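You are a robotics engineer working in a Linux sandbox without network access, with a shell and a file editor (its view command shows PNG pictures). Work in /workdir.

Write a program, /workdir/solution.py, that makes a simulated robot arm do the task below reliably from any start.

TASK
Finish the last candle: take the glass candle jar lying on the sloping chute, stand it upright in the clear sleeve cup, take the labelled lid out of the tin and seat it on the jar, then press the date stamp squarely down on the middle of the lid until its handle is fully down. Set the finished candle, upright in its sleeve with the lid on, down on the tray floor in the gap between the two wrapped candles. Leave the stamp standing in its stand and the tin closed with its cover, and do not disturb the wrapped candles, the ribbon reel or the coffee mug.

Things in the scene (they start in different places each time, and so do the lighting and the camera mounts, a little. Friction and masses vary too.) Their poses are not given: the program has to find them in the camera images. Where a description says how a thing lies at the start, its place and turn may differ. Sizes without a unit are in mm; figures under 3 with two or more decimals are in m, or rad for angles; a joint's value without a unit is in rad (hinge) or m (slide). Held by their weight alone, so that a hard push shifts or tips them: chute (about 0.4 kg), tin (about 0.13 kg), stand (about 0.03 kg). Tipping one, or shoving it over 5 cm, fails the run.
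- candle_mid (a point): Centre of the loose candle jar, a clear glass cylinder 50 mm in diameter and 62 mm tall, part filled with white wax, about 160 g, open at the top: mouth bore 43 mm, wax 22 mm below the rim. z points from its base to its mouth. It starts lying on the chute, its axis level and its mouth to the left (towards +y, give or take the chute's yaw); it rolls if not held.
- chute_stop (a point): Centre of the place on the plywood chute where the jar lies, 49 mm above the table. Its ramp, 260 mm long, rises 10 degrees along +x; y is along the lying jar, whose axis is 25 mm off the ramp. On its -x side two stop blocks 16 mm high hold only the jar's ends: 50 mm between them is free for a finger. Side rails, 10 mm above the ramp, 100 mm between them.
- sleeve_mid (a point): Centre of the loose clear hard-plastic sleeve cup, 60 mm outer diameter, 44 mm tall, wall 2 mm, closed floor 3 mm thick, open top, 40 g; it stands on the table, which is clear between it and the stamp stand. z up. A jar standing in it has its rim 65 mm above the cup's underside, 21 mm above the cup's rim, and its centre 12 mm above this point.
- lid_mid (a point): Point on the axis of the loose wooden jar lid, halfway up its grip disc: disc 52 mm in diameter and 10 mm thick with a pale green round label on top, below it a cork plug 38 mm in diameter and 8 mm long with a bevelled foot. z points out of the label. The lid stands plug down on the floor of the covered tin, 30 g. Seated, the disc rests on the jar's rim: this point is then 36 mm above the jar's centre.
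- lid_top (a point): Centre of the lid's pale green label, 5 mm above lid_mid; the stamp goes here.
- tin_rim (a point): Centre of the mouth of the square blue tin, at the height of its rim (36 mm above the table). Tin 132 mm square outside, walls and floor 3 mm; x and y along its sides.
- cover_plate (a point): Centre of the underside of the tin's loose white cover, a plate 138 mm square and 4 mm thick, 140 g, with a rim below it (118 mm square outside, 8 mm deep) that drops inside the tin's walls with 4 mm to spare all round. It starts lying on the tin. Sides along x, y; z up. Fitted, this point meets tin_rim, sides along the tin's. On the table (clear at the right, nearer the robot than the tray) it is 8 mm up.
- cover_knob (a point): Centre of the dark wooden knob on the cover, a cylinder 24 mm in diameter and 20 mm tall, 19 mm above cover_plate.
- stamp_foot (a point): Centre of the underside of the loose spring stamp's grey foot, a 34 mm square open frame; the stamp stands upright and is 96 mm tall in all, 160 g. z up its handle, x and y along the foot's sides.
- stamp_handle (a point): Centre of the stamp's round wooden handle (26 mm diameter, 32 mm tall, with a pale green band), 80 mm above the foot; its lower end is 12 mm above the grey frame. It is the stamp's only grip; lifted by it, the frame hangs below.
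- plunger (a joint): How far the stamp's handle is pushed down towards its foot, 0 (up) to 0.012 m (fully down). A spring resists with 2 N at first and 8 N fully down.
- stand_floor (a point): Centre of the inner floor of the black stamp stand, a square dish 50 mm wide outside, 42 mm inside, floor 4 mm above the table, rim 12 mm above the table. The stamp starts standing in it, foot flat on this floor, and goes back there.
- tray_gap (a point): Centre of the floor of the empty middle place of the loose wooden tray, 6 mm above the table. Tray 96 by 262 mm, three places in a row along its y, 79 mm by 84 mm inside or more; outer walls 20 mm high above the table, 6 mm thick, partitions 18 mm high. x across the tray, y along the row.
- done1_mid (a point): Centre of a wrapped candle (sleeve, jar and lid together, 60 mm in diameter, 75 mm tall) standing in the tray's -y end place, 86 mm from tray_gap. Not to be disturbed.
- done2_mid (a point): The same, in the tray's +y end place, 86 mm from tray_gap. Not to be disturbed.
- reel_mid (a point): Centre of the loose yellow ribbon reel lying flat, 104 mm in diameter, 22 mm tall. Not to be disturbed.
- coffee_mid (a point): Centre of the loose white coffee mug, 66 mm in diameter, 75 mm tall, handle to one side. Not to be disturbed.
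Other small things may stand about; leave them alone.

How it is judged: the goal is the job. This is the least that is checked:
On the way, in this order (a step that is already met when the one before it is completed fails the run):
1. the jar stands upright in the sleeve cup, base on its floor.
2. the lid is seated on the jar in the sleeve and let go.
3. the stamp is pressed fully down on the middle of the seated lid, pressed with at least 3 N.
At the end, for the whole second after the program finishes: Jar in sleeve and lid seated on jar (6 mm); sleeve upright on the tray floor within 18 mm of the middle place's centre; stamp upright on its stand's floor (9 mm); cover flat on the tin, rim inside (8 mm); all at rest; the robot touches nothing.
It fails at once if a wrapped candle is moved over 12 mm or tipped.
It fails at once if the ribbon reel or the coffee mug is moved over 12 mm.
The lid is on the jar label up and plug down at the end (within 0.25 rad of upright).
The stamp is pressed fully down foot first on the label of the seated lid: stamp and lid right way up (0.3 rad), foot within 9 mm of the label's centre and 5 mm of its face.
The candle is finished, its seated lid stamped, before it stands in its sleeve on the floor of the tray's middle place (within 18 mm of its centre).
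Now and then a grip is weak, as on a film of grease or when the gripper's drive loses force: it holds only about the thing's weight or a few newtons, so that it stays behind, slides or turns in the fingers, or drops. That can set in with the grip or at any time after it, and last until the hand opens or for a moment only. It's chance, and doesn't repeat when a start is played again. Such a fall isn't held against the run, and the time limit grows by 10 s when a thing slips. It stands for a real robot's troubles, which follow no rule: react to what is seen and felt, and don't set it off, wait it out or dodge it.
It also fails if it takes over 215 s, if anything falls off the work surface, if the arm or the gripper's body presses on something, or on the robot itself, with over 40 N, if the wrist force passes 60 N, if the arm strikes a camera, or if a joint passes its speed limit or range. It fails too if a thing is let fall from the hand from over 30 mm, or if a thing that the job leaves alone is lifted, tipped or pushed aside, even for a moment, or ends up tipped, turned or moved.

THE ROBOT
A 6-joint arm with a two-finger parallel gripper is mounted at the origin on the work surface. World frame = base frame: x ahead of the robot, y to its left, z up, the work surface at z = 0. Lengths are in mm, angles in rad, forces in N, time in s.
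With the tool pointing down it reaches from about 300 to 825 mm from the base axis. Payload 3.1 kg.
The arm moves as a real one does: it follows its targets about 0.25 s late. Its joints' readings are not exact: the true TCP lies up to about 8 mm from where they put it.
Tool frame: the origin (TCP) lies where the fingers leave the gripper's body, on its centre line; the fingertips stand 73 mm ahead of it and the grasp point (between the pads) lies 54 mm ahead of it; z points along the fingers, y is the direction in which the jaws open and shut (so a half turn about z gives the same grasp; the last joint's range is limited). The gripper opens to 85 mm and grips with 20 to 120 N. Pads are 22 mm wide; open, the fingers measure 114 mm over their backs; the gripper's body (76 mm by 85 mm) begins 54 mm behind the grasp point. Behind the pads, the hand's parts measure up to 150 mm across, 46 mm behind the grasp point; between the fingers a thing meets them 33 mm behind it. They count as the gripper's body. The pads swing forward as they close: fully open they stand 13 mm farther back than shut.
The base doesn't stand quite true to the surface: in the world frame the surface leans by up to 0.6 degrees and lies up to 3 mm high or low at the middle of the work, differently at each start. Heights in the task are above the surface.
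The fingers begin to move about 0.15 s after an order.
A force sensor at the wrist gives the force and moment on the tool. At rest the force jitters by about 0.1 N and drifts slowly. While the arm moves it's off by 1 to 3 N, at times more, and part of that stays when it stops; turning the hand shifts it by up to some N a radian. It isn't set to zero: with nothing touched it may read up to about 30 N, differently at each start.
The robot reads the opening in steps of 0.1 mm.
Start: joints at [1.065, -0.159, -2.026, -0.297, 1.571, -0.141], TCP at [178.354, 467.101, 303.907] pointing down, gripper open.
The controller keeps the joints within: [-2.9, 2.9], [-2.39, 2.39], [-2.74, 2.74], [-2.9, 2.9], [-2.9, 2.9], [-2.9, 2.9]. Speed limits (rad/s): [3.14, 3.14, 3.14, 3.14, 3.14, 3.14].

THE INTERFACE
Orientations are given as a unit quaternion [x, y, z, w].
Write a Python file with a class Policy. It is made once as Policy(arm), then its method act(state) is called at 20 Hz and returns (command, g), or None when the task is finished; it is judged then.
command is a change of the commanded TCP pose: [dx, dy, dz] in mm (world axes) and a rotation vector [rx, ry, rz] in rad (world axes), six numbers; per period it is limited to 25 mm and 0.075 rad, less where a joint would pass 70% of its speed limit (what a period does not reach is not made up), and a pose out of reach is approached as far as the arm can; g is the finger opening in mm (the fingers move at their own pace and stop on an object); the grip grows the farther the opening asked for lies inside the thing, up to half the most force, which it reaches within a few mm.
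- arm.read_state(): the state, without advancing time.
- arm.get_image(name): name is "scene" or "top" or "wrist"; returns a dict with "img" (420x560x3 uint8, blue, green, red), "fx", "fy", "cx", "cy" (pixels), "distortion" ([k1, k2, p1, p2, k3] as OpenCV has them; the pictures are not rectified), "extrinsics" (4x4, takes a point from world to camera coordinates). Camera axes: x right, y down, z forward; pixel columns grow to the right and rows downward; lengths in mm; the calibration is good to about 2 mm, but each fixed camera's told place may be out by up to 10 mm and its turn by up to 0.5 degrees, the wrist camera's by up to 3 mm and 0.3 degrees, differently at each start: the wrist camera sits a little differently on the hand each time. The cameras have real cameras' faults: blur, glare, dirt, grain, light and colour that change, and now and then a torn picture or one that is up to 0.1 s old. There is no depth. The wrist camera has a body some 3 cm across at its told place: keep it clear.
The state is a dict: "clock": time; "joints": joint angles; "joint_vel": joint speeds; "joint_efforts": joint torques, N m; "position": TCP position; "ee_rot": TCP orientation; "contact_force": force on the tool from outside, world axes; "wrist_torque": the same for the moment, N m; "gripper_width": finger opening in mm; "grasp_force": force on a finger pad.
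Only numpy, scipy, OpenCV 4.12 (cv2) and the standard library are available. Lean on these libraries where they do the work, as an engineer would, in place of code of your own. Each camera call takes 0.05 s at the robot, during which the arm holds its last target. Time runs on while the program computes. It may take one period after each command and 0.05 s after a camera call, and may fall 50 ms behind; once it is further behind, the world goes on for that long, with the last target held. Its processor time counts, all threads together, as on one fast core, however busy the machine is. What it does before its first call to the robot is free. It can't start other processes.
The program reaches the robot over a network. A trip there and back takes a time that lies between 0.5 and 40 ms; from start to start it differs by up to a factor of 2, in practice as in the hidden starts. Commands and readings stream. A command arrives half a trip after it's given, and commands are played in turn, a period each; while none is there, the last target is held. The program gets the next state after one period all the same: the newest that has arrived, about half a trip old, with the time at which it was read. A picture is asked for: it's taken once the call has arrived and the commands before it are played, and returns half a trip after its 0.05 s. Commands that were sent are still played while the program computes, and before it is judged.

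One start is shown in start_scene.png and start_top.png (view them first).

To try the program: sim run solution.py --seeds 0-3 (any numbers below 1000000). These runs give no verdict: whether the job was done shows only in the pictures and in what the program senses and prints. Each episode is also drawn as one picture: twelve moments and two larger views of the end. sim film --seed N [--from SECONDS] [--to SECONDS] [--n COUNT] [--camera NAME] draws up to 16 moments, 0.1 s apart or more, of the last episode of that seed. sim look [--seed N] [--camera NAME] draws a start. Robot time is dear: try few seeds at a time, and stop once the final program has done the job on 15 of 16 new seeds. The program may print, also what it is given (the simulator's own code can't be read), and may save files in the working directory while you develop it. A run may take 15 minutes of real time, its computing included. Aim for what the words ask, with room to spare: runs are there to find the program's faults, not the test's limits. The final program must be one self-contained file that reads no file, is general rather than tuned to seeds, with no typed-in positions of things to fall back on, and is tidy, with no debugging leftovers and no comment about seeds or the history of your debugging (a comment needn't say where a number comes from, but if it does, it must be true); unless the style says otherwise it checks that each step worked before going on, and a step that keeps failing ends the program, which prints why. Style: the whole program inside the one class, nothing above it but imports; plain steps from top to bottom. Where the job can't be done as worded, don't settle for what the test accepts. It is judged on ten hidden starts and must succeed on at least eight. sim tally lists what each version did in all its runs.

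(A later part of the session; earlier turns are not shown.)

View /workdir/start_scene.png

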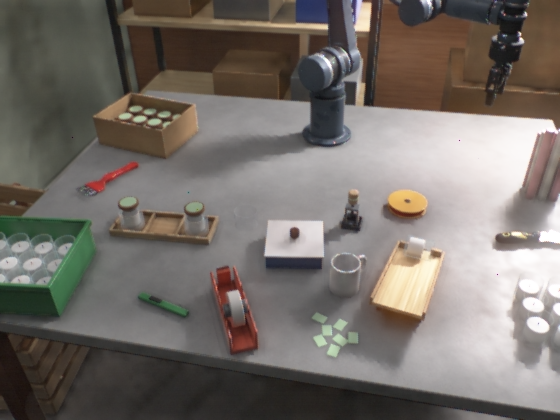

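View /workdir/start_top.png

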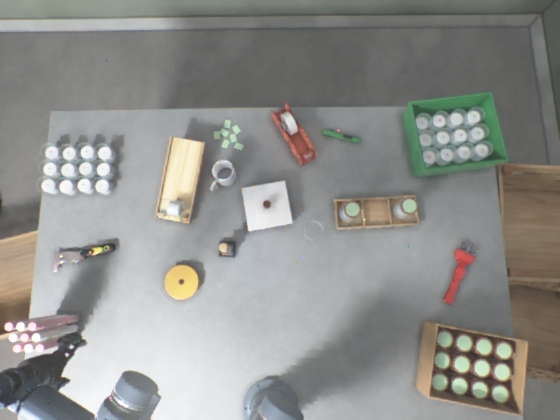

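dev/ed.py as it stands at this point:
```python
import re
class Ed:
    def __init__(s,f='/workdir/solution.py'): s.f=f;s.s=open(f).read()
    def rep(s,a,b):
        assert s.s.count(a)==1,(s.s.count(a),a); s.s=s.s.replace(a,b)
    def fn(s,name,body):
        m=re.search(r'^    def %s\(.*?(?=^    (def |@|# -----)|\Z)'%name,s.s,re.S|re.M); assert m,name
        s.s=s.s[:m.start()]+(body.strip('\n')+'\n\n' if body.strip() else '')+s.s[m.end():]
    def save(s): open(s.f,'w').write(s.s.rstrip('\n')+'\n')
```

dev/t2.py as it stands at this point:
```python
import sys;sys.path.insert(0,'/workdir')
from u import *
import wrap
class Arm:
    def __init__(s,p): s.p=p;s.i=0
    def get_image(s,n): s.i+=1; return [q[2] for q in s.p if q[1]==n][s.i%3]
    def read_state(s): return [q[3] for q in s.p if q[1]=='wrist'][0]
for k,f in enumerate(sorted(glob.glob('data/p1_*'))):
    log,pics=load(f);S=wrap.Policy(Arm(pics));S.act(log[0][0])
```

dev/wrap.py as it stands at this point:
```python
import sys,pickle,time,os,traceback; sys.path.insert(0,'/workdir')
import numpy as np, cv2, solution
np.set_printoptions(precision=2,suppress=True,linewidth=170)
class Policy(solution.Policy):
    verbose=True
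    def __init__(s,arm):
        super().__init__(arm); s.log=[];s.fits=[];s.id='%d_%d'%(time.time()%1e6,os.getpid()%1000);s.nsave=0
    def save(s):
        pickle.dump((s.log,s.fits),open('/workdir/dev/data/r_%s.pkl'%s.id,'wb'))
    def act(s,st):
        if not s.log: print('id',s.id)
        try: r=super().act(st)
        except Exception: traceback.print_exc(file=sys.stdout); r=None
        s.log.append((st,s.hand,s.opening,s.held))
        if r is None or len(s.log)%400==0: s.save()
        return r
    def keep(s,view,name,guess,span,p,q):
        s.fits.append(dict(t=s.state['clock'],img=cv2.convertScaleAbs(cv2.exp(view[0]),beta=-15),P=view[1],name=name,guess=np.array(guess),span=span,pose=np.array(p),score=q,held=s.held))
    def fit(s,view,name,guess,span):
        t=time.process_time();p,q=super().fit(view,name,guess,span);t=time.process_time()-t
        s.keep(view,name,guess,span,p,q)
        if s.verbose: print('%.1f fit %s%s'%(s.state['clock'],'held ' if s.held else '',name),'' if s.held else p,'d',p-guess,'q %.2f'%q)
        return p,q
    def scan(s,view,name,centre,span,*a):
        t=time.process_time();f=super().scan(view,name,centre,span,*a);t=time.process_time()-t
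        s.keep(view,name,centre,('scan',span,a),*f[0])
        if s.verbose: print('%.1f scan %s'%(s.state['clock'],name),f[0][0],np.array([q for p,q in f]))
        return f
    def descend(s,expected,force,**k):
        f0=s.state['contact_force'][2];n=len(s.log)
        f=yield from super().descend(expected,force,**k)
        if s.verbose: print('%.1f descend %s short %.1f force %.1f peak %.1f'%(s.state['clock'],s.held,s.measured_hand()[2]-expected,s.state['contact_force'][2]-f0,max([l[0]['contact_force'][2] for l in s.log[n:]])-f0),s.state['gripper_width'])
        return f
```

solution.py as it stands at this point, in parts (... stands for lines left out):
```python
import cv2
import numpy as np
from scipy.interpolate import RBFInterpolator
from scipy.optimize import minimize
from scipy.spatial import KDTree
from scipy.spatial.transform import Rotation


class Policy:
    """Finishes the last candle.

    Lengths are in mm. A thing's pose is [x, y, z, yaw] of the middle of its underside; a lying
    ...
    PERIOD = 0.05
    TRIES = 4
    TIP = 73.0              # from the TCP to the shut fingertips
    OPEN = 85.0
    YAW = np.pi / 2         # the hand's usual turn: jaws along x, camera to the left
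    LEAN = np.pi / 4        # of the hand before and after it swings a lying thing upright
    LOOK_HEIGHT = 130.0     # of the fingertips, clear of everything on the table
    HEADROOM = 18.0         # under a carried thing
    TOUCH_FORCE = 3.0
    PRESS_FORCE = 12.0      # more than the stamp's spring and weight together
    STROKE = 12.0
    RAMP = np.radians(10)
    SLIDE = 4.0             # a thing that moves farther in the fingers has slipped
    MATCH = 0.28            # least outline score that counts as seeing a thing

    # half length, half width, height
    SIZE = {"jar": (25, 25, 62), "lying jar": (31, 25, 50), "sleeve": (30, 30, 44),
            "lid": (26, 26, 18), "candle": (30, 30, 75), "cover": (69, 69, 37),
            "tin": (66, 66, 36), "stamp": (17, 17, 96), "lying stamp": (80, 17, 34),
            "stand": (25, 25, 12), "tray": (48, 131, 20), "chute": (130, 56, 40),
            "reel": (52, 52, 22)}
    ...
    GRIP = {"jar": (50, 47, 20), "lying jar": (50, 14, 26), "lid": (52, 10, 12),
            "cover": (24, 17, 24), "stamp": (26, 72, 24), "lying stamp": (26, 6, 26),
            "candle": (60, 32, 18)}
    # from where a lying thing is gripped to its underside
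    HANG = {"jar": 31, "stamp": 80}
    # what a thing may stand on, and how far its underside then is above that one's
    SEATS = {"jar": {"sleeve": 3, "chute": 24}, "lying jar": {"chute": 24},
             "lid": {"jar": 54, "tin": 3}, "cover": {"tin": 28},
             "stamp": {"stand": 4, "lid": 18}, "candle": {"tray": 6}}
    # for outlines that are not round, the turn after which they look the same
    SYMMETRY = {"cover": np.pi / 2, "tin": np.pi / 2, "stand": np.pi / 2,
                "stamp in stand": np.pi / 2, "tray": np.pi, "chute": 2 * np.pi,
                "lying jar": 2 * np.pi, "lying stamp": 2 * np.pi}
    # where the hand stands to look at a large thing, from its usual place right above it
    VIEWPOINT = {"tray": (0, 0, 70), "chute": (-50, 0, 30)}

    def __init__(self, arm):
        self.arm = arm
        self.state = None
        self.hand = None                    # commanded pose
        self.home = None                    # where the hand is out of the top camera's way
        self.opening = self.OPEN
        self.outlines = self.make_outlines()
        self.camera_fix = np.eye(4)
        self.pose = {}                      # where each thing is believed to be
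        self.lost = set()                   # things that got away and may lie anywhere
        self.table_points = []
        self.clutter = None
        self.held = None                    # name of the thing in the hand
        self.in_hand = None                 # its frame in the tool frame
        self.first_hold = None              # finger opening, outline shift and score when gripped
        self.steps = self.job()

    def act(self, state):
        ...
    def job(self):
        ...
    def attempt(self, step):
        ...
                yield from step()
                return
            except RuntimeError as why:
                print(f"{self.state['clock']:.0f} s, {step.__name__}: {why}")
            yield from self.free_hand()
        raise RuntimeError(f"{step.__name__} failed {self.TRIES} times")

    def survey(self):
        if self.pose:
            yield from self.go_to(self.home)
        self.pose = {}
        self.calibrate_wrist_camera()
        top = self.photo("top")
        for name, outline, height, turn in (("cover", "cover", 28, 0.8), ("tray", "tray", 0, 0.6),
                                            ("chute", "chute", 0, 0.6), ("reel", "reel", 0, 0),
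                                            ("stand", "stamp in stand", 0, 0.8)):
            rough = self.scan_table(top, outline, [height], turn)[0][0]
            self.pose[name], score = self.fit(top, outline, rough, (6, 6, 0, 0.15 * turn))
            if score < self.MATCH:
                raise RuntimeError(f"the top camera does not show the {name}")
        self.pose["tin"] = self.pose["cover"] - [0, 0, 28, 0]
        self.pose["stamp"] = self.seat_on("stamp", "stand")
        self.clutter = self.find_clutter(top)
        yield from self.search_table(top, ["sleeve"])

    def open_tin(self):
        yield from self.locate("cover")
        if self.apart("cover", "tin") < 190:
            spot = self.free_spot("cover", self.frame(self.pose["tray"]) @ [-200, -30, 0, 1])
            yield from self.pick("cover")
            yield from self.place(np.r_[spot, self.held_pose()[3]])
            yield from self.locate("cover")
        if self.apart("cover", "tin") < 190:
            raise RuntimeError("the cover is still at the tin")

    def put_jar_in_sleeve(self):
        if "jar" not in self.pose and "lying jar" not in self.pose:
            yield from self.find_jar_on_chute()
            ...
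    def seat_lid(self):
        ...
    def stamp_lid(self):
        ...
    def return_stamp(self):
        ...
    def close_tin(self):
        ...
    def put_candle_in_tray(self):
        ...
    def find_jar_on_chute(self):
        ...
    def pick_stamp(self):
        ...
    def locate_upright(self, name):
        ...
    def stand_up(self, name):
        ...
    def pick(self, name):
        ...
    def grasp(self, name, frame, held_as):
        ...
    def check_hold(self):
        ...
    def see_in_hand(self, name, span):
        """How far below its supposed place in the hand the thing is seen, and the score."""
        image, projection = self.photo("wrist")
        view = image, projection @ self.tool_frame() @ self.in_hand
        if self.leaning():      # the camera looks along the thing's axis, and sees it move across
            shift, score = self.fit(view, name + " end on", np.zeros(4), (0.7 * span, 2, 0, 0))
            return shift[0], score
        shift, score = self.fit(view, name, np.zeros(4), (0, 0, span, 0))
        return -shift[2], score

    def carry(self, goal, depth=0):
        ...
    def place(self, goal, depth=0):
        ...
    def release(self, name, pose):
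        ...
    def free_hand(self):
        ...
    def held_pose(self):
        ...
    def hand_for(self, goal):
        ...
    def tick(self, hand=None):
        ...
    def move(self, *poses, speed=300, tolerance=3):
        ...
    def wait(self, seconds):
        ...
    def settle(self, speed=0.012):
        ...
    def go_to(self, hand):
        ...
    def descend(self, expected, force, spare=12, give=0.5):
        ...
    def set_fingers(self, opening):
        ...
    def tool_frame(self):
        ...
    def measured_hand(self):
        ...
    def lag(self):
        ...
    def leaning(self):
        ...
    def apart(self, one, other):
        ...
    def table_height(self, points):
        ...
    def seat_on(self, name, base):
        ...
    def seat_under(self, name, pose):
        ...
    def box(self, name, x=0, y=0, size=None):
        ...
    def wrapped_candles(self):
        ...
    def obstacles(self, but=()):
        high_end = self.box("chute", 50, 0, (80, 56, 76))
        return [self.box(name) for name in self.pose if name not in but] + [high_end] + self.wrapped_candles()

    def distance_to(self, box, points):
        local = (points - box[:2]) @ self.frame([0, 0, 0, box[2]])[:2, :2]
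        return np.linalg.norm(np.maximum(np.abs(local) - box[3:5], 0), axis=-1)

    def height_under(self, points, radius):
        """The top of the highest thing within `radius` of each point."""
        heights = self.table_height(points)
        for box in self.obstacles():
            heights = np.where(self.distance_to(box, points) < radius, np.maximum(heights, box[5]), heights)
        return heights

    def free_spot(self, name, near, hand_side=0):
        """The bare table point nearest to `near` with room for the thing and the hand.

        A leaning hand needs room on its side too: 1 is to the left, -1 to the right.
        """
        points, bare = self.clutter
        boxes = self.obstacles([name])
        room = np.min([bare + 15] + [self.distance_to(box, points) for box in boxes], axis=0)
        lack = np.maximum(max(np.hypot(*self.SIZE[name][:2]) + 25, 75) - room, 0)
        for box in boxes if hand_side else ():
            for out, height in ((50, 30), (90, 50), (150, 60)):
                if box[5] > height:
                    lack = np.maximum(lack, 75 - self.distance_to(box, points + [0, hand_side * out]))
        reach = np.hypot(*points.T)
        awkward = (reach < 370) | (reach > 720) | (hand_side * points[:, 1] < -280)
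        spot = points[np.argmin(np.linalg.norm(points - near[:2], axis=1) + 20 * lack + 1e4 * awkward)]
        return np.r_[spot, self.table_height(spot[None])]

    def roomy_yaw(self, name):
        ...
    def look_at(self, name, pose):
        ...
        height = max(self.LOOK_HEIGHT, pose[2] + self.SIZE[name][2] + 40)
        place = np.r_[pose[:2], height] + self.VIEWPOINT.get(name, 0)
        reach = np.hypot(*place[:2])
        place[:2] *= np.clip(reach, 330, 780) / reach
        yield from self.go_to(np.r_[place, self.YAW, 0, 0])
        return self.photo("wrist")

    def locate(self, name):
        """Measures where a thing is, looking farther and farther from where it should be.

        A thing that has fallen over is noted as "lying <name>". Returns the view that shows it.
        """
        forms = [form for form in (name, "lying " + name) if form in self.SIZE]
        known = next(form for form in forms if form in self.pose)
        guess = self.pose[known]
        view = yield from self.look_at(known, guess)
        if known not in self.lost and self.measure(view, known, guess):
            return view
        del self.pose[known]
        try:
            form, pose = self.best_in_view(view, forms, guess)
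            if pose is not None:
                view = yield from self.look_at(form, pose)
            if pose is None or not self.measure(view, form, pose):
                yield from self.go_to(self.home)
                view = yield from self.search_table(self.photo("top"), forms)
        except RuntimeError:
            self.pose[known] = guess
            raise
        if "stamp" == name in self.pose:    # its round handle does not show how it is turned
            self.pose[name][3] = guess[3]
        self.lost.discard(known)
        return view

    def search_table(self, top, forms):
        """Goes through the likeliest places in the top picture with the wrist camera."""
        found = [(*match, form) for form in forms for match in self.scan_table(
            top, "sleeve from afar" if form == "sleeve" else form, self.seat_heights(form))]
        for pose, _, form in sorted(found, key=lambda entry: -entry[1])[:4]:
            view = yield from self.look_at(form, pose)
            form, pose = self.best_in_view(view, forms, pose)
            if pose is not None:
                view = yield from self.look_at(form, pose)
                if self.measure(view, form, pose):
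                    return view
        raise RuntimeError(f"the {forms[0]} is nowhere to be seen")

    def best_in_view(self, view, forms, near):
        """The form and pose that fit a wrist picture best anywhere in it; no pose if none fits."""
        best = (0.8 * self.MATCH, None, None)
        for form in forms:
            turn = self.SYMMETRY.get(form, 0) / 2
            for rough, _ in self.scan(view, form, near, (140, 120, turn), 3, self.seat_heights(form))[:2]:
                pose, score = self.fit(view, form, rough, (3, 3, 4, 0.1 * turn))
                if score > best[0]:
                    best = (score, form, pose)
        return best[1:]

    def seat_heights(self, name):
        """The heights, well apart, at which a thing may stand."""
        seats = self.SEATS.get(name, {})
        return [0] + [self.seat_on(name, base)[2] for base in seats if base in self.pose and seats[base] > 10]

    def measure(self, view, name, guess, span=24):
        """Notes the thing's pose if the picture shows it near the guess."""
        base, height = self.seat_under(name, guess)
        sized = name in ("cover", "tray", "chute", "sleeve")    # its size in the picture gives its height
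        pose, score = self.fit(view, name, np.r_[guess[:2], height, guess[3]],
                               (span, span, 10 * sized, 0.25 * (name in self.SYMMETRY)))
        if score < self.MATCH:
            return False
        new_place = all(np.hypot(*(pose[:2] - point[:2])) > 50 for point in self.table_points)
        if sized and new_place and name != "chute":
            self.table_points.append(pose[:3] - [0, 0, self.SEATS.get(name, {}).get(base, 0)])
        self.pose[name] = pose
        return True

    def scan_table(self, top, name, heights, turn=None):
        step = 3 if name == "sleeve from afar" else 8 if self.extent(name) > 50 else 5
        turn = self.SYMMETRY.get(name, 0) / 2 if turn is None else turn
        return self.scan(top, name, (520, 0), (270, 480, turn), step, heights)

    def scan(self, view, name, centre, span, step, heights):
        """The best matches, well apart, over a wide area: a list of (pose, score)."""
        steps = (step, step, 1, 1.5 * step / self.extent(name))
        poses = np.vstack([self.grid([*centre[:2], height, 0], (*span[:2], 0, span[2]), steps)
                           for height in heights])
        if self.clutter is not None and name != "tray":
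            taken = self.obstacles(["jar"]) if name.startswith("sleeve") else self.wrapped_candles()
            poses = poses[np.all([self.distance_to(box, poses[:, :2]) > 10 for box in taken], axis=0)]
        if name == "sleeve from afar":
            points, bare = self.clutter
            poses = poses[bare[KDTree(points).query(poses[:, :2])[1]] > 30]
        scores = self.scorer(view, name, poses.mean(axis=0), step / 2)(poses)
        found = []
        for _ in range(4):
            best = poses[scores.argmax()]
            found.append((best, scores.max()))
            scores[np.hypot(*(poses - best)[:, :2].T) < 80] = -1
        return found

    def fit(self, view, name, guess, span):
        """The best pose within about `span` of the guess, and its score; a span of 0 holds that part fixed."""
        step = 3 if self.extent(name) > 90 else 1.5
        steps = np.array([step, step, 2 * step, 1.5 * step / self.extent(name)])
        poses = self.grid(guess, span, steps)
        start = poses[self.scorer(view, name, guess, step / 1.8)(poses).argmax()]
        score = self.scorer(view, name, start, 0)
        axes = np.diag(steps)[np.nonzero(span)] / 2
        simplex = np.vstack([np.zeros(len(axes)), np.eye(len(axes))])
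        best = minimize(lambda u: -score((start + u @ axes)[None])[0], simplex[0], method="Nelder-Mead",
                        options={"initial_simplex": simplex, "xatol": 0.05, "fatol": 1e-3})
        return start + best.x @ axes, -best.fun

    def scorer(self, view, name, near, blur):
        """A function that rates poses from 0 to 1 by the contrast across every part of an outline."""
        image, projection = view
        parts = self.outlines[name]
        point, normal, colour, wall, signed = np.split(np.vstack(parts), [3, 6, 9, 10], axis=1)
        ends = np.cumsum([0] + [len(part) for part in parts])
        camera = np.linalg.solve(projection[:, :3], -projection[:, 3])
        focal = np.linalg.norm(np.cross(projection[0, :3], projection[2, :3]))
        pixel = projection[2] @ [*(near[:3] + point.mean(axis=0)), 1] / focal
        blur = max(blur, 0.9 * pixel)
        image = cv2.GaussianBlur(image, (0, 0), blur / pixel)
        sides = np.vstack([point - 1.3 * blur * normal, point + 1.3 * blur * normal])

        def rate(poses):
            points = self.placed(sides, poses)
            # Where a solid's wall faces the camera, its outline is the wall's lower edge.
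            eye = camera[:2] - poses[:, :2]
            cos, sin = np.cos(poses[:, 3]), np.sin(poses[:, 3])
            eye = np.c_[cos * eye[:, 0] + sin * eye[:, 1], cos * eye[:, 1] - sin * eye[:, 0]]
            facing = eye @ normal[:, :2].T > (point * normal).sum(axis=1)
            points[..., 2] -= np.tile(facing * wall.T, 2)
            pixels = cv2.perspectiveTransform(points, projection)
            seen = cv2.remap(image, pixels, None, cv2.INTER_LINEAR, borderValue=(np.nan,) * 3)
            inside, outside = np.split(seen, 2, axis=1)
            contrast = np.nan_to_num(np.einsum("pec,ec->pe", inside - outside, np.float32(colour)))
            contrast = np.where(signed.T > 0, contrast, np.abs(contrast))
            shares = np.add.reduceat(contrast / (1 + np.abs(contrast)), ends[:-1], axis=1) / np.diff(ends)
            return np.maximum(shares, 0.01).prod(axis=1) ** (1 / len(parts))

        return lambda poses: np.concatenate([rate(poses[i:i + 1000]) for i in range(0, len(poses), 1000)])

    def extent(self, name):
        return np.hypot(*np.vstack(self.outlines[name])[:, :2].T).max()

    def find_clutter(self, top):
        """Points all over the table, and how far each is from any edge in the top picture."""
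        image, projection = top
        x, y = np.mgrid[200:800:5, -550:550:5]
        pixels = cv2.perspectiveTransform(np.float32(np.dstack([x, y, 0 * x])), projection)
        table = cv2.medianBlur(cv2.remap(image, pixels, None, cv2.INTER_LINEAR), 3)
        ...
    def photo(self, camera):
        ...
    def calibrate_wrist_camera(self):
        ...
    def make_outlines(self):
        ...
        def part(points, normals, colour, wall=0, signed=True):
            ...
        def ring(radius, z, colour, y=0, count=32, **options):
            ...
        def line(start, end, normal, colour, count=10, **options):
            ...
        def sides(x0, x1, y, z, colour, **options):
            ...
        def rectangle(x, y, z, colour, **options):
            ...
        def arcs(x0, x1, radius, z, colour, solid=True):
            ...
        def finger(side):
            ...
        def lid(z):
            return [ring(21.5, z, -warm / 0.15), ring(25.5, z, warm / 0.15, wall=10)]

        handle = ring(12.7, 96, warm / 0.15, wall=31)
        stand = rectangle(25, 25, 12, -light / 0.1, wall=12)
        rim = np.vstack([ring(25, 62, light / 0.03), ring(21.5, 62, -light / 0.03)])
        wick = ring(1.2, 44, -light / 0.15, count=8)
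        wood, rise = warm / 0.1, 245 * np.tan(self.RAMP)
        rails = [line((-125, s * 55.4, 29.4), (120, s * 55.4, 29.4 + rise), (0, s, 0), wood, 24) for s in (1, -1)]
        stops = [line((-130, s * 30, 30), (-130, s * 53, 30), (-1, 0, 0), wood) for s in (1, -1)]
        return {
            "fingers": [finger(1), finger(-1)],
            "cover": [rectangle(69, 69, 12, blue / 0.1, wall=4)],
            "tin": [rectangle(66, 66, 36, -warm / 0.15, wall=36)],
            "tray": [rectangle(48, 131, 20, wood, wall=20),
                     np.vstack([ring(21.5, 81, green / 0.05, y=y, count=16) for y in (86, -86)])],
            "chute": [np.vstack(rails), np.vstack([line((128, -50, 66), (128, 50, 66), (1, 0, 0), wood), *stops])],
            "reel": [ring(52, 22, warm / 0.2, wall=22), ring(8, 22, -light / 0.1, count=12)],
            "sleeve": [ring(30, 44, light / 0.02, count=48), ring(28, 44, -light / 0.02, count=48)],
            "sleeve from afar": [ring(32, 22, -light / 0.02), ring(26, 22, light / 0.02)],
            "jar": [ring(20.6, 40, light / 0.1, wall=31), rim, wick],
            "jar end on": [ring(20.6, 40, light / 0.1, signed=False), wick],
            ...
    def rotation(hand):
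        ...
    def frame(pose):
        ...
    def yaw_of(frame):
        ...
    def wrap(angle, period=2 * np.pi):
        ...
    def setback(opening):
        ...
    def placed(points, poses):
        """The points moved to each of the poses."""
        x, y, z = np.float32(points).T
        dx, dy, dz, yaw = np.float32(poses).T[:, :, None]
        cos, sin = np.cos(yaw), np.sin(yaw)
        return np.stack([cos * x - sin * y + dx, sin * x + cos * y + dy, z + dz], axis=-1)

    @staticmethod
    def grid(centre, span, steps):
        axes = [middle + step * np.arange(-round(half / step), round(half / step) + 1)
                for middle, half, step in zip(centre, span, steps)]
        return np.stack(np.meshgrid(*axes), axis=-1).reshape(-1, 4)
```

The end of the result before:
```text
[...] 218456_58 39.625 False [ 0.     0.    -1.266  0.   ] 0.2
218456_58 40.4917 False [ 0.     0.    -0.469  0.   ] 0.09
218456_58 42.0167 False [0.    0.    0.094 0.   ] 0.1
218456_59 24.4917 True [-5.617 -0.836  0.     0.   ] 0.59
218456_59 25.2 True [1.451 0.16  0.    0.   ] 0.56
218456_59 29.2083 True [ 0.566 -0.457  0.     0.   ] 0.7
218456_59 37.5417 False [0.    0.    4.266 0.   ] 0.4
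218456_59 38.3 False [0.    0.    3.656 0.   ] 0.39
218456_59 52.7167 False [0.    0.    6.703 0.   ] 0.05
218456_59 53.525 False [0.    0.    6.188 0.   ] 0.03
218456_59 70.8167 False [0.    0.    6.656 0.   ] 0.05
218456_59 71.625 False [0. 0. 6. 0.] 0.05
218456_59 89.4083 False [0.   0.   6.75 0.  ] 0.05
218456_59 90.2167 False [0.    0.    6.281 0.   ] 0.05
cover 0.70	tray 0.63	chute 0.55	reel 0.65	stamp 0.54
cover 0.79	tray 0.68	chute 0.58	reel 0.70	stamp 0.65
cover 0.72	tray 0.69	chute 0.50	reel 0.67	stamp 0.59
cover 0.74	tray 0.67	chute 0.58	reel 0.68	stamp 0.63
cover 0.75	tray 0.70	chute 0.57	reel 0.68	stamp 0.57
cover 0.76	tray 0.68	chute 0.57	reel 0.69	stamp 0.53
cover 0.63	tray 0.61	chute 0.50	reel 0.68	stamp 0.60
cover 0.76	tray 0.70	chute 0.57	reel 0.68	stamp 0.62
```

```bash
cd /workdir/dev; python3 - <<'E'
from ed import Ed
e=Ed()
e.fn('survey','''
    def survey(self):
        if self.pose:
            yield from self.go_to(self.home)
        self.pose = {}
        self.calibrate_wrist_camera()
        top = self.photo("top")
        for name, outline, step, turn in (("cover", "cover on tin", 8, 0.8), ("tray", "tray", 8, 0.6),
                                          ("chute", "chute", 8, 0.6), ("reel", "reel", 5, 0),
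                                          ("stand", "stamp in stand", 5, 0.8)):
            poses = self.grid(*self.WORKSPACE, turn, step, outline)
            rough = self.best_places(poses, self.scorer(top, outline, poses, step / 2)(poses))[0]
            self.pose[name], score = self.fit(top, outline, rough, (6, 6, 0, 0.15 * turn))
            if score < self.MATCH:
                raise RuntimeError(f"the top camera does not show the {name}")
        self.pose["tin"] = self.pose["cover"]
        self.pose["cover"] = self.seat_on("cover", "tin")
        self.pose["stamp"] = self.seat_on("stamp", "stand")

        self.first_map = self.table_map(top)
        edges = cv2.morphologyEx(self.first_map, cv2.MORPH_GRADIENT, np.ones((3, 3))).max(axis=2) > 0.25
        self.bare = self.CELL * cv2.distanceTransform(np.uint8(~edges), cv2.DIST_L2, 5).ravel()
        poses = self.cells[(self.bare > 30) & (self.room(self.cells[:, :2]) > 20)]
        scores = self.scorer(top, "sleeve from afar", poses, 0)(poses)
        yield from self.search(["sleeve"], self.best_places(poses, scores))
''')
e.rep('''    MATCH = 0.28 ''','''    WORKSPACE = (520, 0), (270, 510)    # middle and half size of the part of the table that is searched
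    CELL = 3.0              # of the map of that part
    MATCH = 0.28 ''')
e.rep('''        self.clutter = None
''','''        self.cells = self.grid(*self.WORKSPACE, 0, self.CELL, "sleeve")
        self.first_map = None               # the table as the top camera first showed it
        self.bare = None                    # how far each cell is from any edge in that map
''')
e.rep('''"stand": np.pi / 2,
                "stamp in stand": np.pi / 2, "tray": np.pi, "chute": 2 * np.pi,
                "lying jar"''','''"stand": np.pi / 2, "tray": np.pi,
                "chute": 2 * np.pi, "lying jar"''')
e.fn('locate','''
    def locate(self, name):
        """Measures where a thing is, looking farther and farther from where it should be.

        A thing that has fallen over is noted as "lying <name>". Returns the view that shows it.
        """
        forms = [form for form in (name, "lying " + name) if form in self.SIZE]
        known = next(form for form in forms if form in self.pose)
        guess = self.pose[known]
        if known not in self.lost:
            view = yield from self.look_at(known, guess)
            if self.measure(view, known, guess):
                return view
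        del self.pose[known]
        try:
            view = yield from self.search(forms, [guess])
        except RuntimeError:
            self.pose[known] = guess    # still in the way, wherever it is
            yield from self.go_to(self.home)
            places = self.changed_places(known)
            del self.pose[known]
            view = yield from self.search(forms, places, (known, guess))
        if name == "stamp" and name in self.pose:   # its round handle does not show how it is turned
            self.pose[name][3] = guess[3]
        self.lost.discard(known)
        return view
''')
e.fn('locate','''
    def locate(self, name):
        """Measures where a thing is, looking farther and farther from where it should be.

        A thing that has fallen over is noted as "lying <name>". Returns the view that shows it.
        """
        forms = [form for form in (name, "lying " + name) if form in self.SIZE]
        known = next(form for form in forms if form in self.pose)
        guess = self.pose[known]
        if known not in self.lost:
            view = yield from self.look_at(known, guess)
            if self.measure(view, known, guess):
                return view
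        view = yield from self.search(forms, [guess])
        if view is None:
            yield from self.go_to(self.home)
            view = yield from self.search(forms, self.changed_places(known))
        if view is None:
            raise RuntimeError(f"the {name} is nowhere to be seen")
        if name == "stamp" and name in self.pose:   # its round handle does not show how it is turned
            self.pose[name][3] = guess[3]
        self.lost.discard(known)
        return view
''')
e.rep('''        yield from self.search(["sleeve"], self.best_places(poses, scores))
''','''        if (yield from self.search(["sleeve"], self.best_places(poses, scores))) is None:
            raise RuntimeError("the sleeve is nowhere to be seen")
''')
e.fn('search_table','''
    def search(self, forms, places):
        """Looks around each place in turn for a thing in any of its forms; returns the view that shows it."""
        for place in places:
            view = yield from self.look_at(forms[0], place)
            form, pose = self.best_in_view(view, forms, place)
            if form and np.hypot(*(pose - place)[:2]) > 20:
                view = yield from self.look_at(form, pose)
            if form and self.measure(view, form, pose, span=9):
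                for other in set(forms) - {form}:
                    self.pose.pop(other, None)
                return view
        return None

    def changed_places(self, name):
        """Where the table differs most from the first top picture, away from the other things."""
        change = self.table_map(self.photo("top")) - self.first_map
        change = np.abs(change - cv2.GaussianBlur(change, (0, 0), 20)).max(axis=2)
        scores = cv2.GaussianBlur(change, (0, 0), 4).ravel()
        return self.best_places(self.cells, scores * (self.room(self.cells[:, :2], [name]) > 10))
''')
e.fn('best_in_view','''
    def best_in_view(self, view, forms, near):
        """The form and pose that fit a wrist picture best anywhere in it; no form if none fits."""
        best = (self.MATCH, None, None)
        for form in forms:
            turn = self.SYMMETRY.get(form, 0) / 2
            step = 2 if form == "sleeve" else 3 if self.extent(form) < 90 else 6
            poses = self.grid(near[:2], (140, 120), turn, step, form)
            seats = [base for base in self.SEATS.get(form, ()) if base in self.pose]
            taken = self.wrapped_candles()
            if turn and form in self.GRIP and form != "cover":
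                taken = self.obstacles([*forms, *seats])
            poses = poses[np.all([self.distance_to(box, poses[:, :2]) > 0 for box in taken], axis=0)]
            poses[:, 2] = self.table_height(np.array([near]))
            for base in reversed(seats):
                poses[self.distance_to(self.box(base), poses[:, :2]) == 0, 2] = self.seat_on(form, base)[2]
            for rough in self.best_places(poses, self.scorer(view, form, poses, step / 2)(poses))[:2]:
                pose, score = self.fit(view, form, rough, (3, 3, 6, 0.06 * turn))
                if score > best[0]:
                    best = (score, form, pose)
            if best[0] > 1.5 * self.MATCH:
                break
        return best[1:]

    def best_places(self, poses, scores):
        """The four best poses that lie well apart."""
        places = []
        for _ in range(4):
            places.append(poses[scores.argmax()])
            scores = np.where(np.hypot(*(poses - places[-1])[:, :2].T) < 80, -1, scores)
        return places
''')
for f in('seat_heights','scan_table','scan'): e.fn(f,'')
e.rep('''            taken = self.wrapped_candles()
            if turn and form in self.GRIP and form != "cover":
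                taken = self.obstacles([*forms, *seats])
''','''            taken = self.obstacles([*forms, *seats]) if form.startswith("lying") else self.wrapped_candles()
''')
e.fn('fit','''
    def fit(self, view, name, guess, span):
        """The best pose within about `span` of the guess, and its score; a span of 0 holds that part fixed."""
        step = 3 if self.extent(name) > 90 else 1.5
        steps = np.array([step, step, 2 * step, 1.5 * step / self.extent(name)])
        poses = self.lattice(guess, span, steps)
        start = poses[self.scorer(view, name, poses, step / 1.8)(poses).argmax()]
        score = self.scorer(view, name, poses, 0)
        axes = np.diag(steps)[np.nonzero(span)] / 2
        simplex = np.vstack([np.zeros(len(axes)), np.eye(len(axes))])
        best = minimize(lambda u: -score((start + u @ axes)[None])[0], simplex[0], method="Nelder-Mead",
                        options={"initial_simplex": simplex, "xatol": 0.05, "fatol": 1e-3})
        return start + best.x @ axes, -best.fun
''')
e.rep('''def scorer(self, view, name, near, blur):
        """A function that rates poses from 0 to 1 by the contrast across every part of an outline."""''','''def scorer(self, view, name, around, blur):
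        """A function that rates poses like those `around` from 0 to 1, by the contrast across an outline."""''')
e.rep('[*(near[:3] + point.mean(axis=0)), 1]','[*(around[:, :3].mean(axis=0) + point.mean(axis=0)), 1]')
e.fn('find_clutter','''
    def grid(self, middle, half_size, turn, step, name):
        """Poses all over an area of the table, close enough together to find this outline."""
        turn_step = 0.2 if name.startswith("lying") else 1.5 * step / self.extent(name)
        return self.lattice((*middle, 0, 0), (*half_size, 0, turn), (step, step, 1, turn_step))

    def table_map(self, top):
        """The top picture's colour at each cell."""
        image, projection = top
        points = self.cells[:, :3].reshape(len(np.unique(self.cells[:, 0])), -1, 3)
        pixels = cv2.perspectiveTransform(np.float32(points), projection)
        return cv2.medianBlur(cv2.remap(image, pixels, None, cv2.INTER_LINEAR), 3)
''')
e.rep('''    def grid(centre, span, steps):''','''    def lattice(centre, span, steps):''')
e.rep('np.meshgrid(*axes)','np.meshgrid(*axes, indexing="ij")')
e.rep('''        points, bare = self.clutter
        boxes = self.obstacles([name])
        room = np.min([bare + 15] + [self.distance_to(box, points) for box in boxes], axis=0)
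''','''        points = self.cells[:, :2]
        room = np.minimum(self.bare + 15, self.room(points, [name]))
''')
e.rep('for box in boxes if hand_side else ():','for box in self.obstacles([name]) if hand_side else ():')
e.rep('''    def height_under(''','''    def room(self, points, but=()):
        """How far each point is from the nearest thing."""
        return np.min([self.distance_to(box, points) for box in self.obstacles(but)], axis=0)

    def height_under(''')
e.rep('from scipy.spatial import KDTree\n','')
e.rep('''            "tin": [rect''','''            "cover on tin": [rectangle(69, 69, 40, blue / 0.1, wall=4)],
            "tin": [rect''')
e.rep('''            "jar end on"''','''            "jar in hand": [np.vstack([ring(20.6, 40, light / 0.1, wall=31), rim])],
            "jar end on"''')
e.rep('''self.fit(view, name, np.zeros(4), (0, 0, span, 0))''','''self.fit(view, "jar in hand" if name == "jar" else name, np.zeros(4), (0, 0, span, 0))''')
e.save()
e=Ed('wrap.py');e.fn('scan','');e.rep("if s.verbose: print('%.1f fit","if s.verbose and s.state['clock']>1: print('%.1f fit");e.save()
E
python3 t2.py | tail -3; cd ..; time sim run dev/wrap.py --seeds 1-3
```

```text
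3.3 fit chute [638.5  349.19   0.    -0.07] d [-1.5  -2.81  0.    0.01] q 0.57
3.3 fit reel [361.76 234.2    0.     0.  ] d [ 1.76 -0.8   0.    0.  ] q 0.68
3.3 fit stamp in stand [ 451.24 -144.57    0.      0.3 ] d [1.24 0.43 0.   0.08] q 0.62
seed 1: ran (110.57 s, 2.06 s of it while the program computed)
  peaks (forces smoothed over 0.04 s; joint_speed as a share of its limit): {'wrist_N': 15.36, 'joint_speed': 0.42}
  printed:
    id 219961_275
    5.3 fit sleeve [424.72 148.75  -0.58   0.  ] d [-0.28  0.75 -0.58  0.  ] q 0.75
    5.3 fit sleeve [504.85 224.5    0.38   0.  ] d [-0.15  0.5   0.38  0.  ] q 0.17
    5.3 fit sleeve [424.71 148.77  -0.52   0.  ] d [-0.    0.02 -0.52  0.  ] q 0.75
    7.0 fit cover [590.75  24.75  26.4    0.03] d [ 4.51 -8.04 -1.6   0.02] q 0.71
    9.3 fit cover [0.   0.   0.09 0.  ] d [0.   0.   0.09 0.  ] q 0.57
    10.1 fit held cover  d [ 0.    0.   -0.66  0.  ] q 0.50
    12.9 fit held cover  d [0.   0.   0.28 0.  ] q 0.58
    15.6 descend cover short 1.2 force 9.2 peak 10.0 21.771
    17.6 fit cover [ 427.7  -231.14   -0.21    0.03] d [ 0.7  -0.14  1.04 -0.  ] q 0.82
    20.2 fit chute [590.67 317.65  -7.03   0.17] d [ 3.11 -7.63 -6.02  0.02] q 0.44
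    20.2 fit lying jar [497.6  298.62  16.97   1.74] d [ 2.54 -2.62  0.    0.  ] q 0.41
    23.9 fit jar end on [-3.94  0.78  0.    0.  ] d [-3.94  0.78  0.    0.  ] q 0.65
    24.7 fit held jar end on  d [-3.51  0.84  0.    0.  ] q 0.64
    29.1 fit held jar end on  d [-4.14  0.29  0.    0.  ] q 0.60
    31.7 descend jar short -0.5 force 10.1 peak 10.8 48.585
    34.9 fit jar [370.42  41.25  -0.54   0.  ] d [ 0.42 -6.75  0.    0.  ] q 0.61
    36.3 fit sleeve [424.98 148.97  -0.23   0.  ] d [0.27 0.2  0.31 0.  ] q 0.75
    37.8 fit jar [370.25  41.18  -0.54   0.  ] d [-0.17 -0.06  0.    0.  ] q 0.61
    39.9 fit jar in hand [0.   0.   0.56 0.  ] d [0.   0.   0.56 0.  ] q 0.41
    40.8 fit held jar in hand  d [0. 0. 0. 0.] q 0.41
    42.3 fit held jar in hand  d [0.  0.  0.8 0. ] q 0.40
    46.5 descend jar short -0.7 force 10.1 peak 10.5 47.724000000000004
    48.3 fit jar [425.84 149.18   2.77   0.  ] d [0.86 0.21 0.   0.  ] q 0.57
    48.3 fit sleeve [426.31 149.21  -0.24   0.  ] d [1.33 0.24 0.3  0.  ] q 0.63
    49.9 fit tin [590.67  24.36  -1.52   0.03] d [ 4.43 -8.43  0.    0.02] q 0.53
    50.7 fit lid [584.28  22.1    1.48   0.03] d [-6.38 -2.26  0.    0.  ] q 0.66
    53.2 fit lid [0.   0.   0.14 0.  ] d [0.   0.   0.14 0.  ] q 0.48
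    54.0 fit held lid  d [ 0.    0.   -0.47  0.  ] q 0.48
    56.0 fit held lid  d [0.   0.   0.14 0.  ] q 0.47
    58.4 descend lid short -0.4 force 8.5 peak 9.4 47.47800000000001
    60.0 fit lid [426.89 149.34  56.77   0.  ] d [1.05 0.16 0.   0.  ] q 0.57
    60.0 fit lid [426.68 148.49  54.72   0.  ] d [-0.21 -0.85 -2.05  0.  ] q 0.58
    61.6 fit stamp [469.1  -75.67   4.    -0.09] d [ 6.1 -7.5  0.   0. ] q 0.41
    61.6 fit stand [465.98 -75.64  -0.77  -0.15] d [-3.12  0.04  0.   -0.06] q 0.54
    61.6 fit stamp [469.18 -76.02   3.23  -0.15] d [ 0.08 -0.35  0.    0.  ] q 0.43
    63.8 fit stamp [ 0.    0.   -0.56  0.  ] d [ 0.    0.   -0.56  0.  ] q 0.24
    64.6 fit held stamp  d [ 0.    0.   -1.69  0.  ] q 0.23
    66.7 fit held stamp  d [ 0.    0.   -1.03  0.  ] q 0.31
    69.4 descend stamp short -0.7 force 16.4 peak 16.5 24.108
    70.7 fit held stamp  d [ 0.    0.   -1.45  0.  ] q 0.31
    72.8 fit held stamp  d [ 0.    0.   -1.69  0.  ] q 0.22
    75.2 descend stamp short -0.8 force 3.6 peak 3.7 24.108
    77.1 fit stamp [467.04 -75.89   3.23  -0.15] d [ 1.06 -0.25  0.    0.  ] q 0.43
    77.1 fit stand [464.88 -75.45  -0.76  -0.16] d [-1.1   0.18  0.   -0.02] q 0.59
    78.4 fit cover [ 427.62 -231.22   -0.33    0.03] d [-0.08 -0.08 -0.1  -0.  ] q 0.82
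    80.2 fit tin [590.18  24.04  -1.56   0.03] d [-0.49 -0.32  0.    0.  ] q 0.58
    82.1 fit cover [ 427.57 -231.     -0.13    0.03] d [-0.05  0.22  0.1   0.  ] q 0.82
    84.4 fit cover [0.   0.   0.38 0.  ] d [0.   0.   0.38 0.  ] q 0.55
    85.2 fit held cover  d [0.   0.   0.19 0.  ] q 0.55
    88.0 fit held cover  d [0.   0.   1.12 0.  ] q 0.36
    90.8 descend cover short -0.2 force 8.2 peak 8.7 21.771
    92.6 fit cover [590.76  23.51  26.4    0.03] d [ 0.58 -0.53 -0.04  0.  ] q 0.75
    94.3 fit tray [ 636.76 -241.2     0.25   -0.16] d [ 8.01 -6.25  1.1   0.01] q 0.56
    96.7 fit candle [425.84 148.95  -0.55   0.  ] d [-0.47 -0.25  0.    0.  ] q 0.57
    99.2 fit candle [0.   0.   0.19 0.  ] d [0.   0.   0.19 0.  ] q 0.25
    100.1 fit held candle  d [0.   0.   0.14 0.  ] q 0.30
    103.5 fit held candle  d [0.   0.   2.34 0.  ] q 0.21
    106.9 descend candle short -2.2 force 7.3 peak 7.6 56.703
    109.2 fit candle [ 637.67 -242.58    6.25   -0.16] d [ 0.91 -1.37  0.    0.  ] q 0.42
    The candle is finished.
seed 2: ran (127.92 s, 2.1 s of it while the program computed)
  peaks (forces smoothed over 0.04 s; joint_speed as a share of its limit): {'wrist_N': 18.5, 'joint_speed': 0.42}
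  printed:
    id 219961_278
    5.4 fit sleeve [409.13 133.59  -2.86   0.  ] d [ 0.13 -2.41 -2.86  0.  ] q 0.64
    5.4 fit sleeve [316.17  33.15  -6.32   0.  ] d [-2.83 -0.85 -6.32  0.  ] q 0.14
    5.4 fit sleeve [409.12 133.57  -2.9    0.  ] d [-0.01 -0.02 -2.9   0.  ] q 0.64
    7.0 fit cover [565.37 -11.99  24.93  -0.17] d [-12.19   4.22  -3.07   0.01] q 0.79
    9.4 fit cover [0.   0.   0.66 0.  ] d [0.   0.   0.66 0.  ] q 0.47
    10.1 fit held cover  d [ 0.    0.   -0.75  0.  ] q 0.48
    13.4 fit held cover  d [  0.     0.   -12.28   0.  ] q 0.22
    15.8 descend cover short -0.8 force 4.6 peak 5.2 21.771
    17.6 fit cover [ 446.37 -352.4    -5.58   -0.17] d [ 1.37  1.6  -2.55  0.  ] q 0.79
    20.5 fit chute [565.05 268.47  -5.79  -0.16] d [-13.93   5.4   -3.     0.02] q 0.50
    20.5 fit lying jar [470.19 283.1   18.21   1.41] d [ 0.86 -1.06  0.    0.  ] q 0.63
    24.0 fit jar end on [-5.    0.02  0.    0.  ] d [-5.    0.02  0.    0.  ] q 0.60
    24.7 fit held jar end on  d [-4.3   0.41  0.    0.  ] q 0.56
    30.1 fit held jar end on  d [-4.66 -0.02  0.    0.  ] q 0.67
    32.6 descend jar short 1.8 force 19.3 peak 19.7 48.585
    35.8 fit jar [ 353.24 -119.85   -4.07    0.  ] d [ 1.24 -5.85  0.    0.  ] q 0.51
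    37.8 fit sleeve [409.61 133.39  -2.62   0.  ] d [ 0.49 -0.18  0.29  0.  ] q 0.63
    39.9 fit jar [ 353.18 -119.76   -4.1     0.  ] d [-0.06  0.09  0.    0.  ] q 0.52
    42.0 fit jar in hand [0.   0.   1.97 0.  ] d [0.   0.   1.97 0.  ] q 0.44
    42.8 fit held jar in hand  d [0.  0.  1.5 0. ] q 0.46
    45.4 fit held jar in hand  d [0.   0.   2.11 0.  ] q 0.45
    49.4 descend jar short 0.4 force 10.1 peak 10.5 47.724000000000004
    51.1 fit jar [410.99 132.89   0.38   0.  ] d [ 1.38 -0.5   0.    0.  ] q 0.54
    51.1 fit sleeve [409.77 133.58  -2.27   0.  ] d [0.15 0.19 0.64 0.  ] q 0.54
    52.8 fit tin [565.53 -12.42  -3.14  -0.17] d [-12.03   3.8    0.     0.01] q 0.43
    53.7 fit lid [574.31 -10.5   -0.14  -0.17] d [8.78 1.92 0.   0.  ] q 0.44
    56.2 fit lid [0.   0.   1.22 0.  ] d [0.   0.   1.22 0.  ] q 0.39
    57.0 fit held lid  d [0.  0.  0.8 0. ] q 0.40
    59.2 fit held lid  d [0.   0.   1.45 0.  ] q 0.48
    61.5 descend lid short -0.2 force 8.6 peak 9.5 47.847
    63.1 fit lid [412.18 132.38  54.38   0.  ] d [ 1.18 -0.51  0.    0.  ] q 0.59
    63.1 fit lid [412.13 131.85  53.3    0.  ] d [-0.04 -0.53 -1.09  0.  ] q 0.59
    64.6 fit stamp [432.71 -47.61   4.     0.15] d [-10.82   5.62   0.     0.  ] q 0.33
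    64.6 fit stand [433.05 -46.32  -3.58   0.13] d [ 0.34  1.3   0.   -0.03] q 0.22
    64.6 fit stamp [432.72 -47.58   4.     0.15] d [0.01 0.03 0.   0.  ] q 0.33
    66.8 fit stamp [ 0.    0.   -2.25  0.  ] d [ 0.    0.   -2.25  0.  ] q 0.31
    67.6 fit held stamp  d [ 0.    0.   -2.58  0.  ] q 0.31
    69.4 fit held stamp  d [ 0.   0.  -2.2  0. ] q 0.30
    71.7 descend stamp short 3.4 force 19.5 peak 19.3 23.985000000000003
    72.9 fit held stamp  d [ 0.    0.   -2.34  0.  ] q 0.30
    74.7 fit held stamp  d [ 0.    0.   -2.34  0.  ] q 0.31
    76.4 descend stamp short 6.7 force 3.8 peak 4.0 23.985000000000003
    77 s, return_stamp: the stamp stops 7 mm short of its place
    78.4 fit held stamp  d [ 0.   0.  -2.3  0. ] q 0.19
    79.9 descend stamp short 2.8 force 3.6 peak 3.8 23.985000000000003
    82.1 fit stamp [ 358.17 -122.97   -7.03    0.  ] d [ 0.17  0.03 -2.93  0.  ] q 0.47
    82.1 fit stamp [488.04 -76.85 -11.27   0.  ] d [ 1.04 -1.85 -7.17  0.  ] q 0.10
    82.1 fit stamp [ 358.32 -121.87   -4.12    0.  ] d [0.15 1.1  0.   0.  ] q 0.46
    83.5 fit stand [430.19 -47.13  -3.59   0.16] d [-13.34   6.1    0.     0.01] q 0.53
    84.8 fit stamp [ 358.29 -121.5    -4.11    0.15] d [-0.03  0.38  0.    0.  ] q 0.47
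    87.0 fit stamp [ 0.    0.   -0.47  0.  ] d [ 0.    0.   -0.47  0.  ] q 0.23
    87.8 fit held stamp  d [ 0.    0.   -0.98  0.  ] q 0.23
    89.0 fit held stamp  d [ 0.    0.   -0.09  0.  ] q 0.36
    91.4 descend stamp short -0.3 force 3.5 peak 3.6 24.108
    93.2 fit stamp [431.22 -47.52   0.41   0.16] d [ 1.03 -0.39  0.    0.  ] q 0.37
    93.2 fit stand [431.56 -46.59  -3.59   0.16] d [ 1.37  0.54  0.   -0.  ] q 0.20
    95.0 fit cover [ 446.41 -352.27   -5.81   -0.17] d [ 0.04  0.12 -0.26  0.  ] q 0.80
    97.0 fit tin [564.08 -12.47  -3.1   -0.17] d [-1.44 -0.05  0.    0.  ] q 0.49
    98.9 fit cover [ 446.43 -352.31   -5.68   -0.16] d [ 0.02 -0.04 -0.13  0.  ] q 0.80
    101.3 fit cover [0.   0.   0.66 0.  ] d [0.   0.   0.66 0.  ] q 0.43
    102.1 fit held cover  d [0.   0.   0.28 0.  ] q 0.43
    105.0 fit held cover  d [0.   0.   1.12 0.  ] q 0.44
    107.8 descend cover short -0.2 force 8.7 peak 9.3 21.894000000000002
    109.6 fit cover [565.37 -13.22  24.9   -0.17] d [ 1.29 -0.76 -0.    0.  ] q 0.78
    111.4 fit tray [ 628.42 -278.87   -3.13    0.19] d [-7.68  9.78  1.52  0.01] q 0.56
    113.9 fit candle [412.   132.29  -2.91   0.  ] d [ 2.24 -1.29  0.    0.  ] q 0.59
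    116.5 fit candle [ 0.    0.   -1.59  0.  ] d [ 0.    0.   -1.59  0.  ] q 0.12
    117.3 fit held candle  d [ 0.    0.   -1.97  0.  ] q 0.14
    120.8 fit held candle  d [ 0.    0.   -1.97  0.  ] q 0.13
    124.2 descend candle short -2.1 force 7.1 peak 7.5 57.93300000000001
    126.6 fit candle [ 631.43 -277.97    2.87    0.19] d [3.01 0.9  0.   0.  ] q 0.44
    The candle is finished.
seed 3: ran (113.47 s, 1.78 s of it while the program computed)
  peaks (forces smoothed over 0.04 s; joint_speed as a share of its limit): {'wrist_N': 16.15, 'joint_speed': 0.46}
  printed:
    id 219961_279
    6.0 fit sleeve [ 447.18 -140.12   -8.38    0.  ] d [ 0.18 -3.12 -8.38  0.  ] q 0.44
    6.0 fit sleeve [ 345.74 -243.06   -3.16    0.  ] d [-1.26 -0.06 -3.16  0.  ] q 0.13
    6.0 fit sleeve [ 447.16 -140.12   -8.36    0.  ] d [-0.02 -0.   -8.36  0.  ] q 0.44
    7.8 fit cover [598.07  55.18  24.15   0.02] d [-4.23 12.04 -3.85  0.01] q 0.77
    10.1 fit cover [0.   0.   0.28 0.  ] d [0.   0.   0.28 0.  ] q 0.54
    10.9 fit held cover  d [ 0.    0.   -0.47  0.  ] q 0.53
    14.3 fit held cover  d [0.   0.   0.09 0.  ] q 0.55
    16.1 descend cover short 1.6 force 8.9 peak 9.5 21.771
    18.0 fit cover [ 455.46 -367.27   -6.44    0.01] d [ 1.46 -1.27  1.59 -0.  ] q 0.80
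    20.8 fit chute [557.54 283.05  -8.5    0.06] d [-5.09 17.43 -4.17  0.01] q 0.51
    20.8 fit lying jar [461.76 274.9   15.5    1.63] d [ 1.03 -2.15  0.    0.  ] q 0.63
    24.5 fit jar end on [-3.52  0.08  0.    0.  ] d [-3.52  0.08  0.    0.  ] q 0.59
    25.3 fit held jar end on  d [-2.54  0.83  0.    0.  ] q 0.61
    30.9 fit held jar end on  d [-3.14 -0.03  0.    0.  ] q 0.70
    32.5 descend jar short 2.3 force 16.2 peak 16.4 48.462
    35.7 fit jar [ 340.41 -151.06   -7.73    0.  ] d [ 0.41 -4.06  0.    0.  ] q 0.54
    37.1 fit sleeve [ 447.85 -140.06   -7.67    0.  ] d [0.69 0.06 0.57 0.  ] q 0.43
    38.6 fit jar [ 340.17 -151.6    -7.74    0.  ] d [-0.23 -0.53  0.    0.  ] q 0.55
    40.8 fit jar in hand [0.   0.   2.06 0.  ] d [0.   0.   2.06 0.  ] q 0.48
    41.7 fit held jar in hand  d [0.  0.  1.5 0. ] q 0.48
    43.1 fit held jar in hand  d [0.   0.   2.06 0.  ] q 0.46
    47.1 descend jar short 1.2 force 7.7 peak 7.7 47.724000000000004
    48.9 fit jar [ 448.48 -141.99   -4.67    0.  ] d [ 0.63 -1.93  0.    0.  ] q 0.49
    48.9 fit sleeve [ 447.88 -139.32   -5.81    0.  ] d [0.04 0.74 2.42 0.  ] q 0.44
    50.5 fit tin [598.14  54.42  -4.09   0.02] d [-4.16 11.28  0.    0.01] q 0.58
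    51.4 fit lid [593.97  57.19  -1.09   0.02] d [-4.17  2.77  0.    0.  ] q 0.64
    54.0 fit lid [0.   0.   1.12 0.  ] d [0.   0.   1.12 0.  ] q 0.61
    54.8 fit held lid  d [0.   0.   0.56 0.  ] q 0.61
    57.0 fit held lid  d [0.  0.  0.8 0. ] q 0.50
    59.2 descend lid short 1.2 force 8.7 peak 9.8 47.601000000000006
    60.8 fit lid [ 449.27 -143.4    49.33    0.  ] d [ 0.79 -1.41  0.    0.  ] q 0.56
    60.8 fit lid [ 449.24 -143.6    48.92    0.  ] d [-0.02 -0.2  -0.41  0.  ] q 0.56
    62.6 fit stamp [400.73 130.18   4.     0.24] d [-4.05 10.46  0.    0.  ] q 0.45
    62.6 fit stand [398.8  128.13  -5.6    0.23] d [-1.93 -2.05  0.   -0.02] q 0.44
    62.6 fit stamp [400.23 128.31  -1.6    0.23] d [-0.51 -1.87  0.    0.  ] q 0.50
    64.9 fit stamp [ 0.    0.   -0.23  0.  ] d [ 0.    0.   -0.23  0.  ] q 0.40
    65.7 fit held stamp  d [ 0.    0.   -0.56  0.  ] q 0.40
    68.1 fit held stamp  d [ 0.    0.   -0.09  0.  ] q 0.40
    70.6 descend stamp short 1.6 force 17.5 peak 17.4 24.108
    71.8 fit held stamp  d [ 0.    0.   -0.56  0.  ] q 0.40
    74.2 fit held stamp  d [ 0.    0.   -0.19  0.  ] q 0.40
    76.6 descend stamp short -0.4 force 3.7 peak 3.7 24.108
    78.4 fit stamp [399.4  128.08  -1.6    0.23] d [ 0.6  -0.05  0.    0.  ] q 0.48
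    78.4 fit stand [400.35 128.36  -5.62   0.22] d [ 1.55  0.23  0.   -0.01] q 0.46
    81.0 fit cover [ 455.55 -367.16   -6.64    0.02] d [ 0.09  0.11 -0.16  0.  ] q 0.80
    83.2 fit tin [597.69  54.1   -3.95   0.01] d [-0.46 -0.33  0.   -0.  ] q 0.56
    85.5 fit cover [ 455.45 -367.2    -6.77    0.02] d [-0.1  -0.03 -0.29  0.  ] q 0.80
    88.0 fit cover [0.   0.   0.56 0.  ] d [0.   0.   0.56 0.  ] q 0.52
    88.7 fit held cover  d [0.   0.   0.19 0.  ] q 0.51
    92.2 fit held cover  d [0.   0.   0.94 0.  ] q 0.35
    94.7 descend cover short -0.3 force 7.8 peak 8.4 21.894000000000002
    96.5 fit cover [598.44  53.68  24.26   0.01] d [ 0.75 -0.41  0.21  0.  ] q 0.75
    98.5 fit tray [ 648.13 -293.2    -2.31    0.15] d [-1.08 16.64  3.75  0.01] q 0.56
    100.4 fit candle [ 447.43 -142.6    -8.2     0.  ] d [-0.46 -3.28  0.    0.  ] q 0.58
    103.0 fit candle [0.   0.   0.84 0.  ] d [0.   0.   0.84 0.  ] q 0.15
    103.9 fit held candle  d [0.   0.   0.47 0.  ] q 0.16
    106.2 fit held candle  d [0.  0.  0.7 0. ] q 0.17
    109.8 descend candle short -4.3 force 6.5 peak 6.7 57.072
    112.1 fit candle [ 649.95 -292.44    3.69    0.15] d [1.82 0.76 0.   0.  ] q 0.42
    The candle is finished.
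seed 1 drawn, picture: /workdir/pics/film_22_1.png
seed 2 drawn, picture: /workdir/pics/film_22_2.png
seed 3 drawn, picture: /workdir/pics/film_22_3.png
3 run

real	12m26.704s
user	0m0.064s
sys	0m0.030s
```

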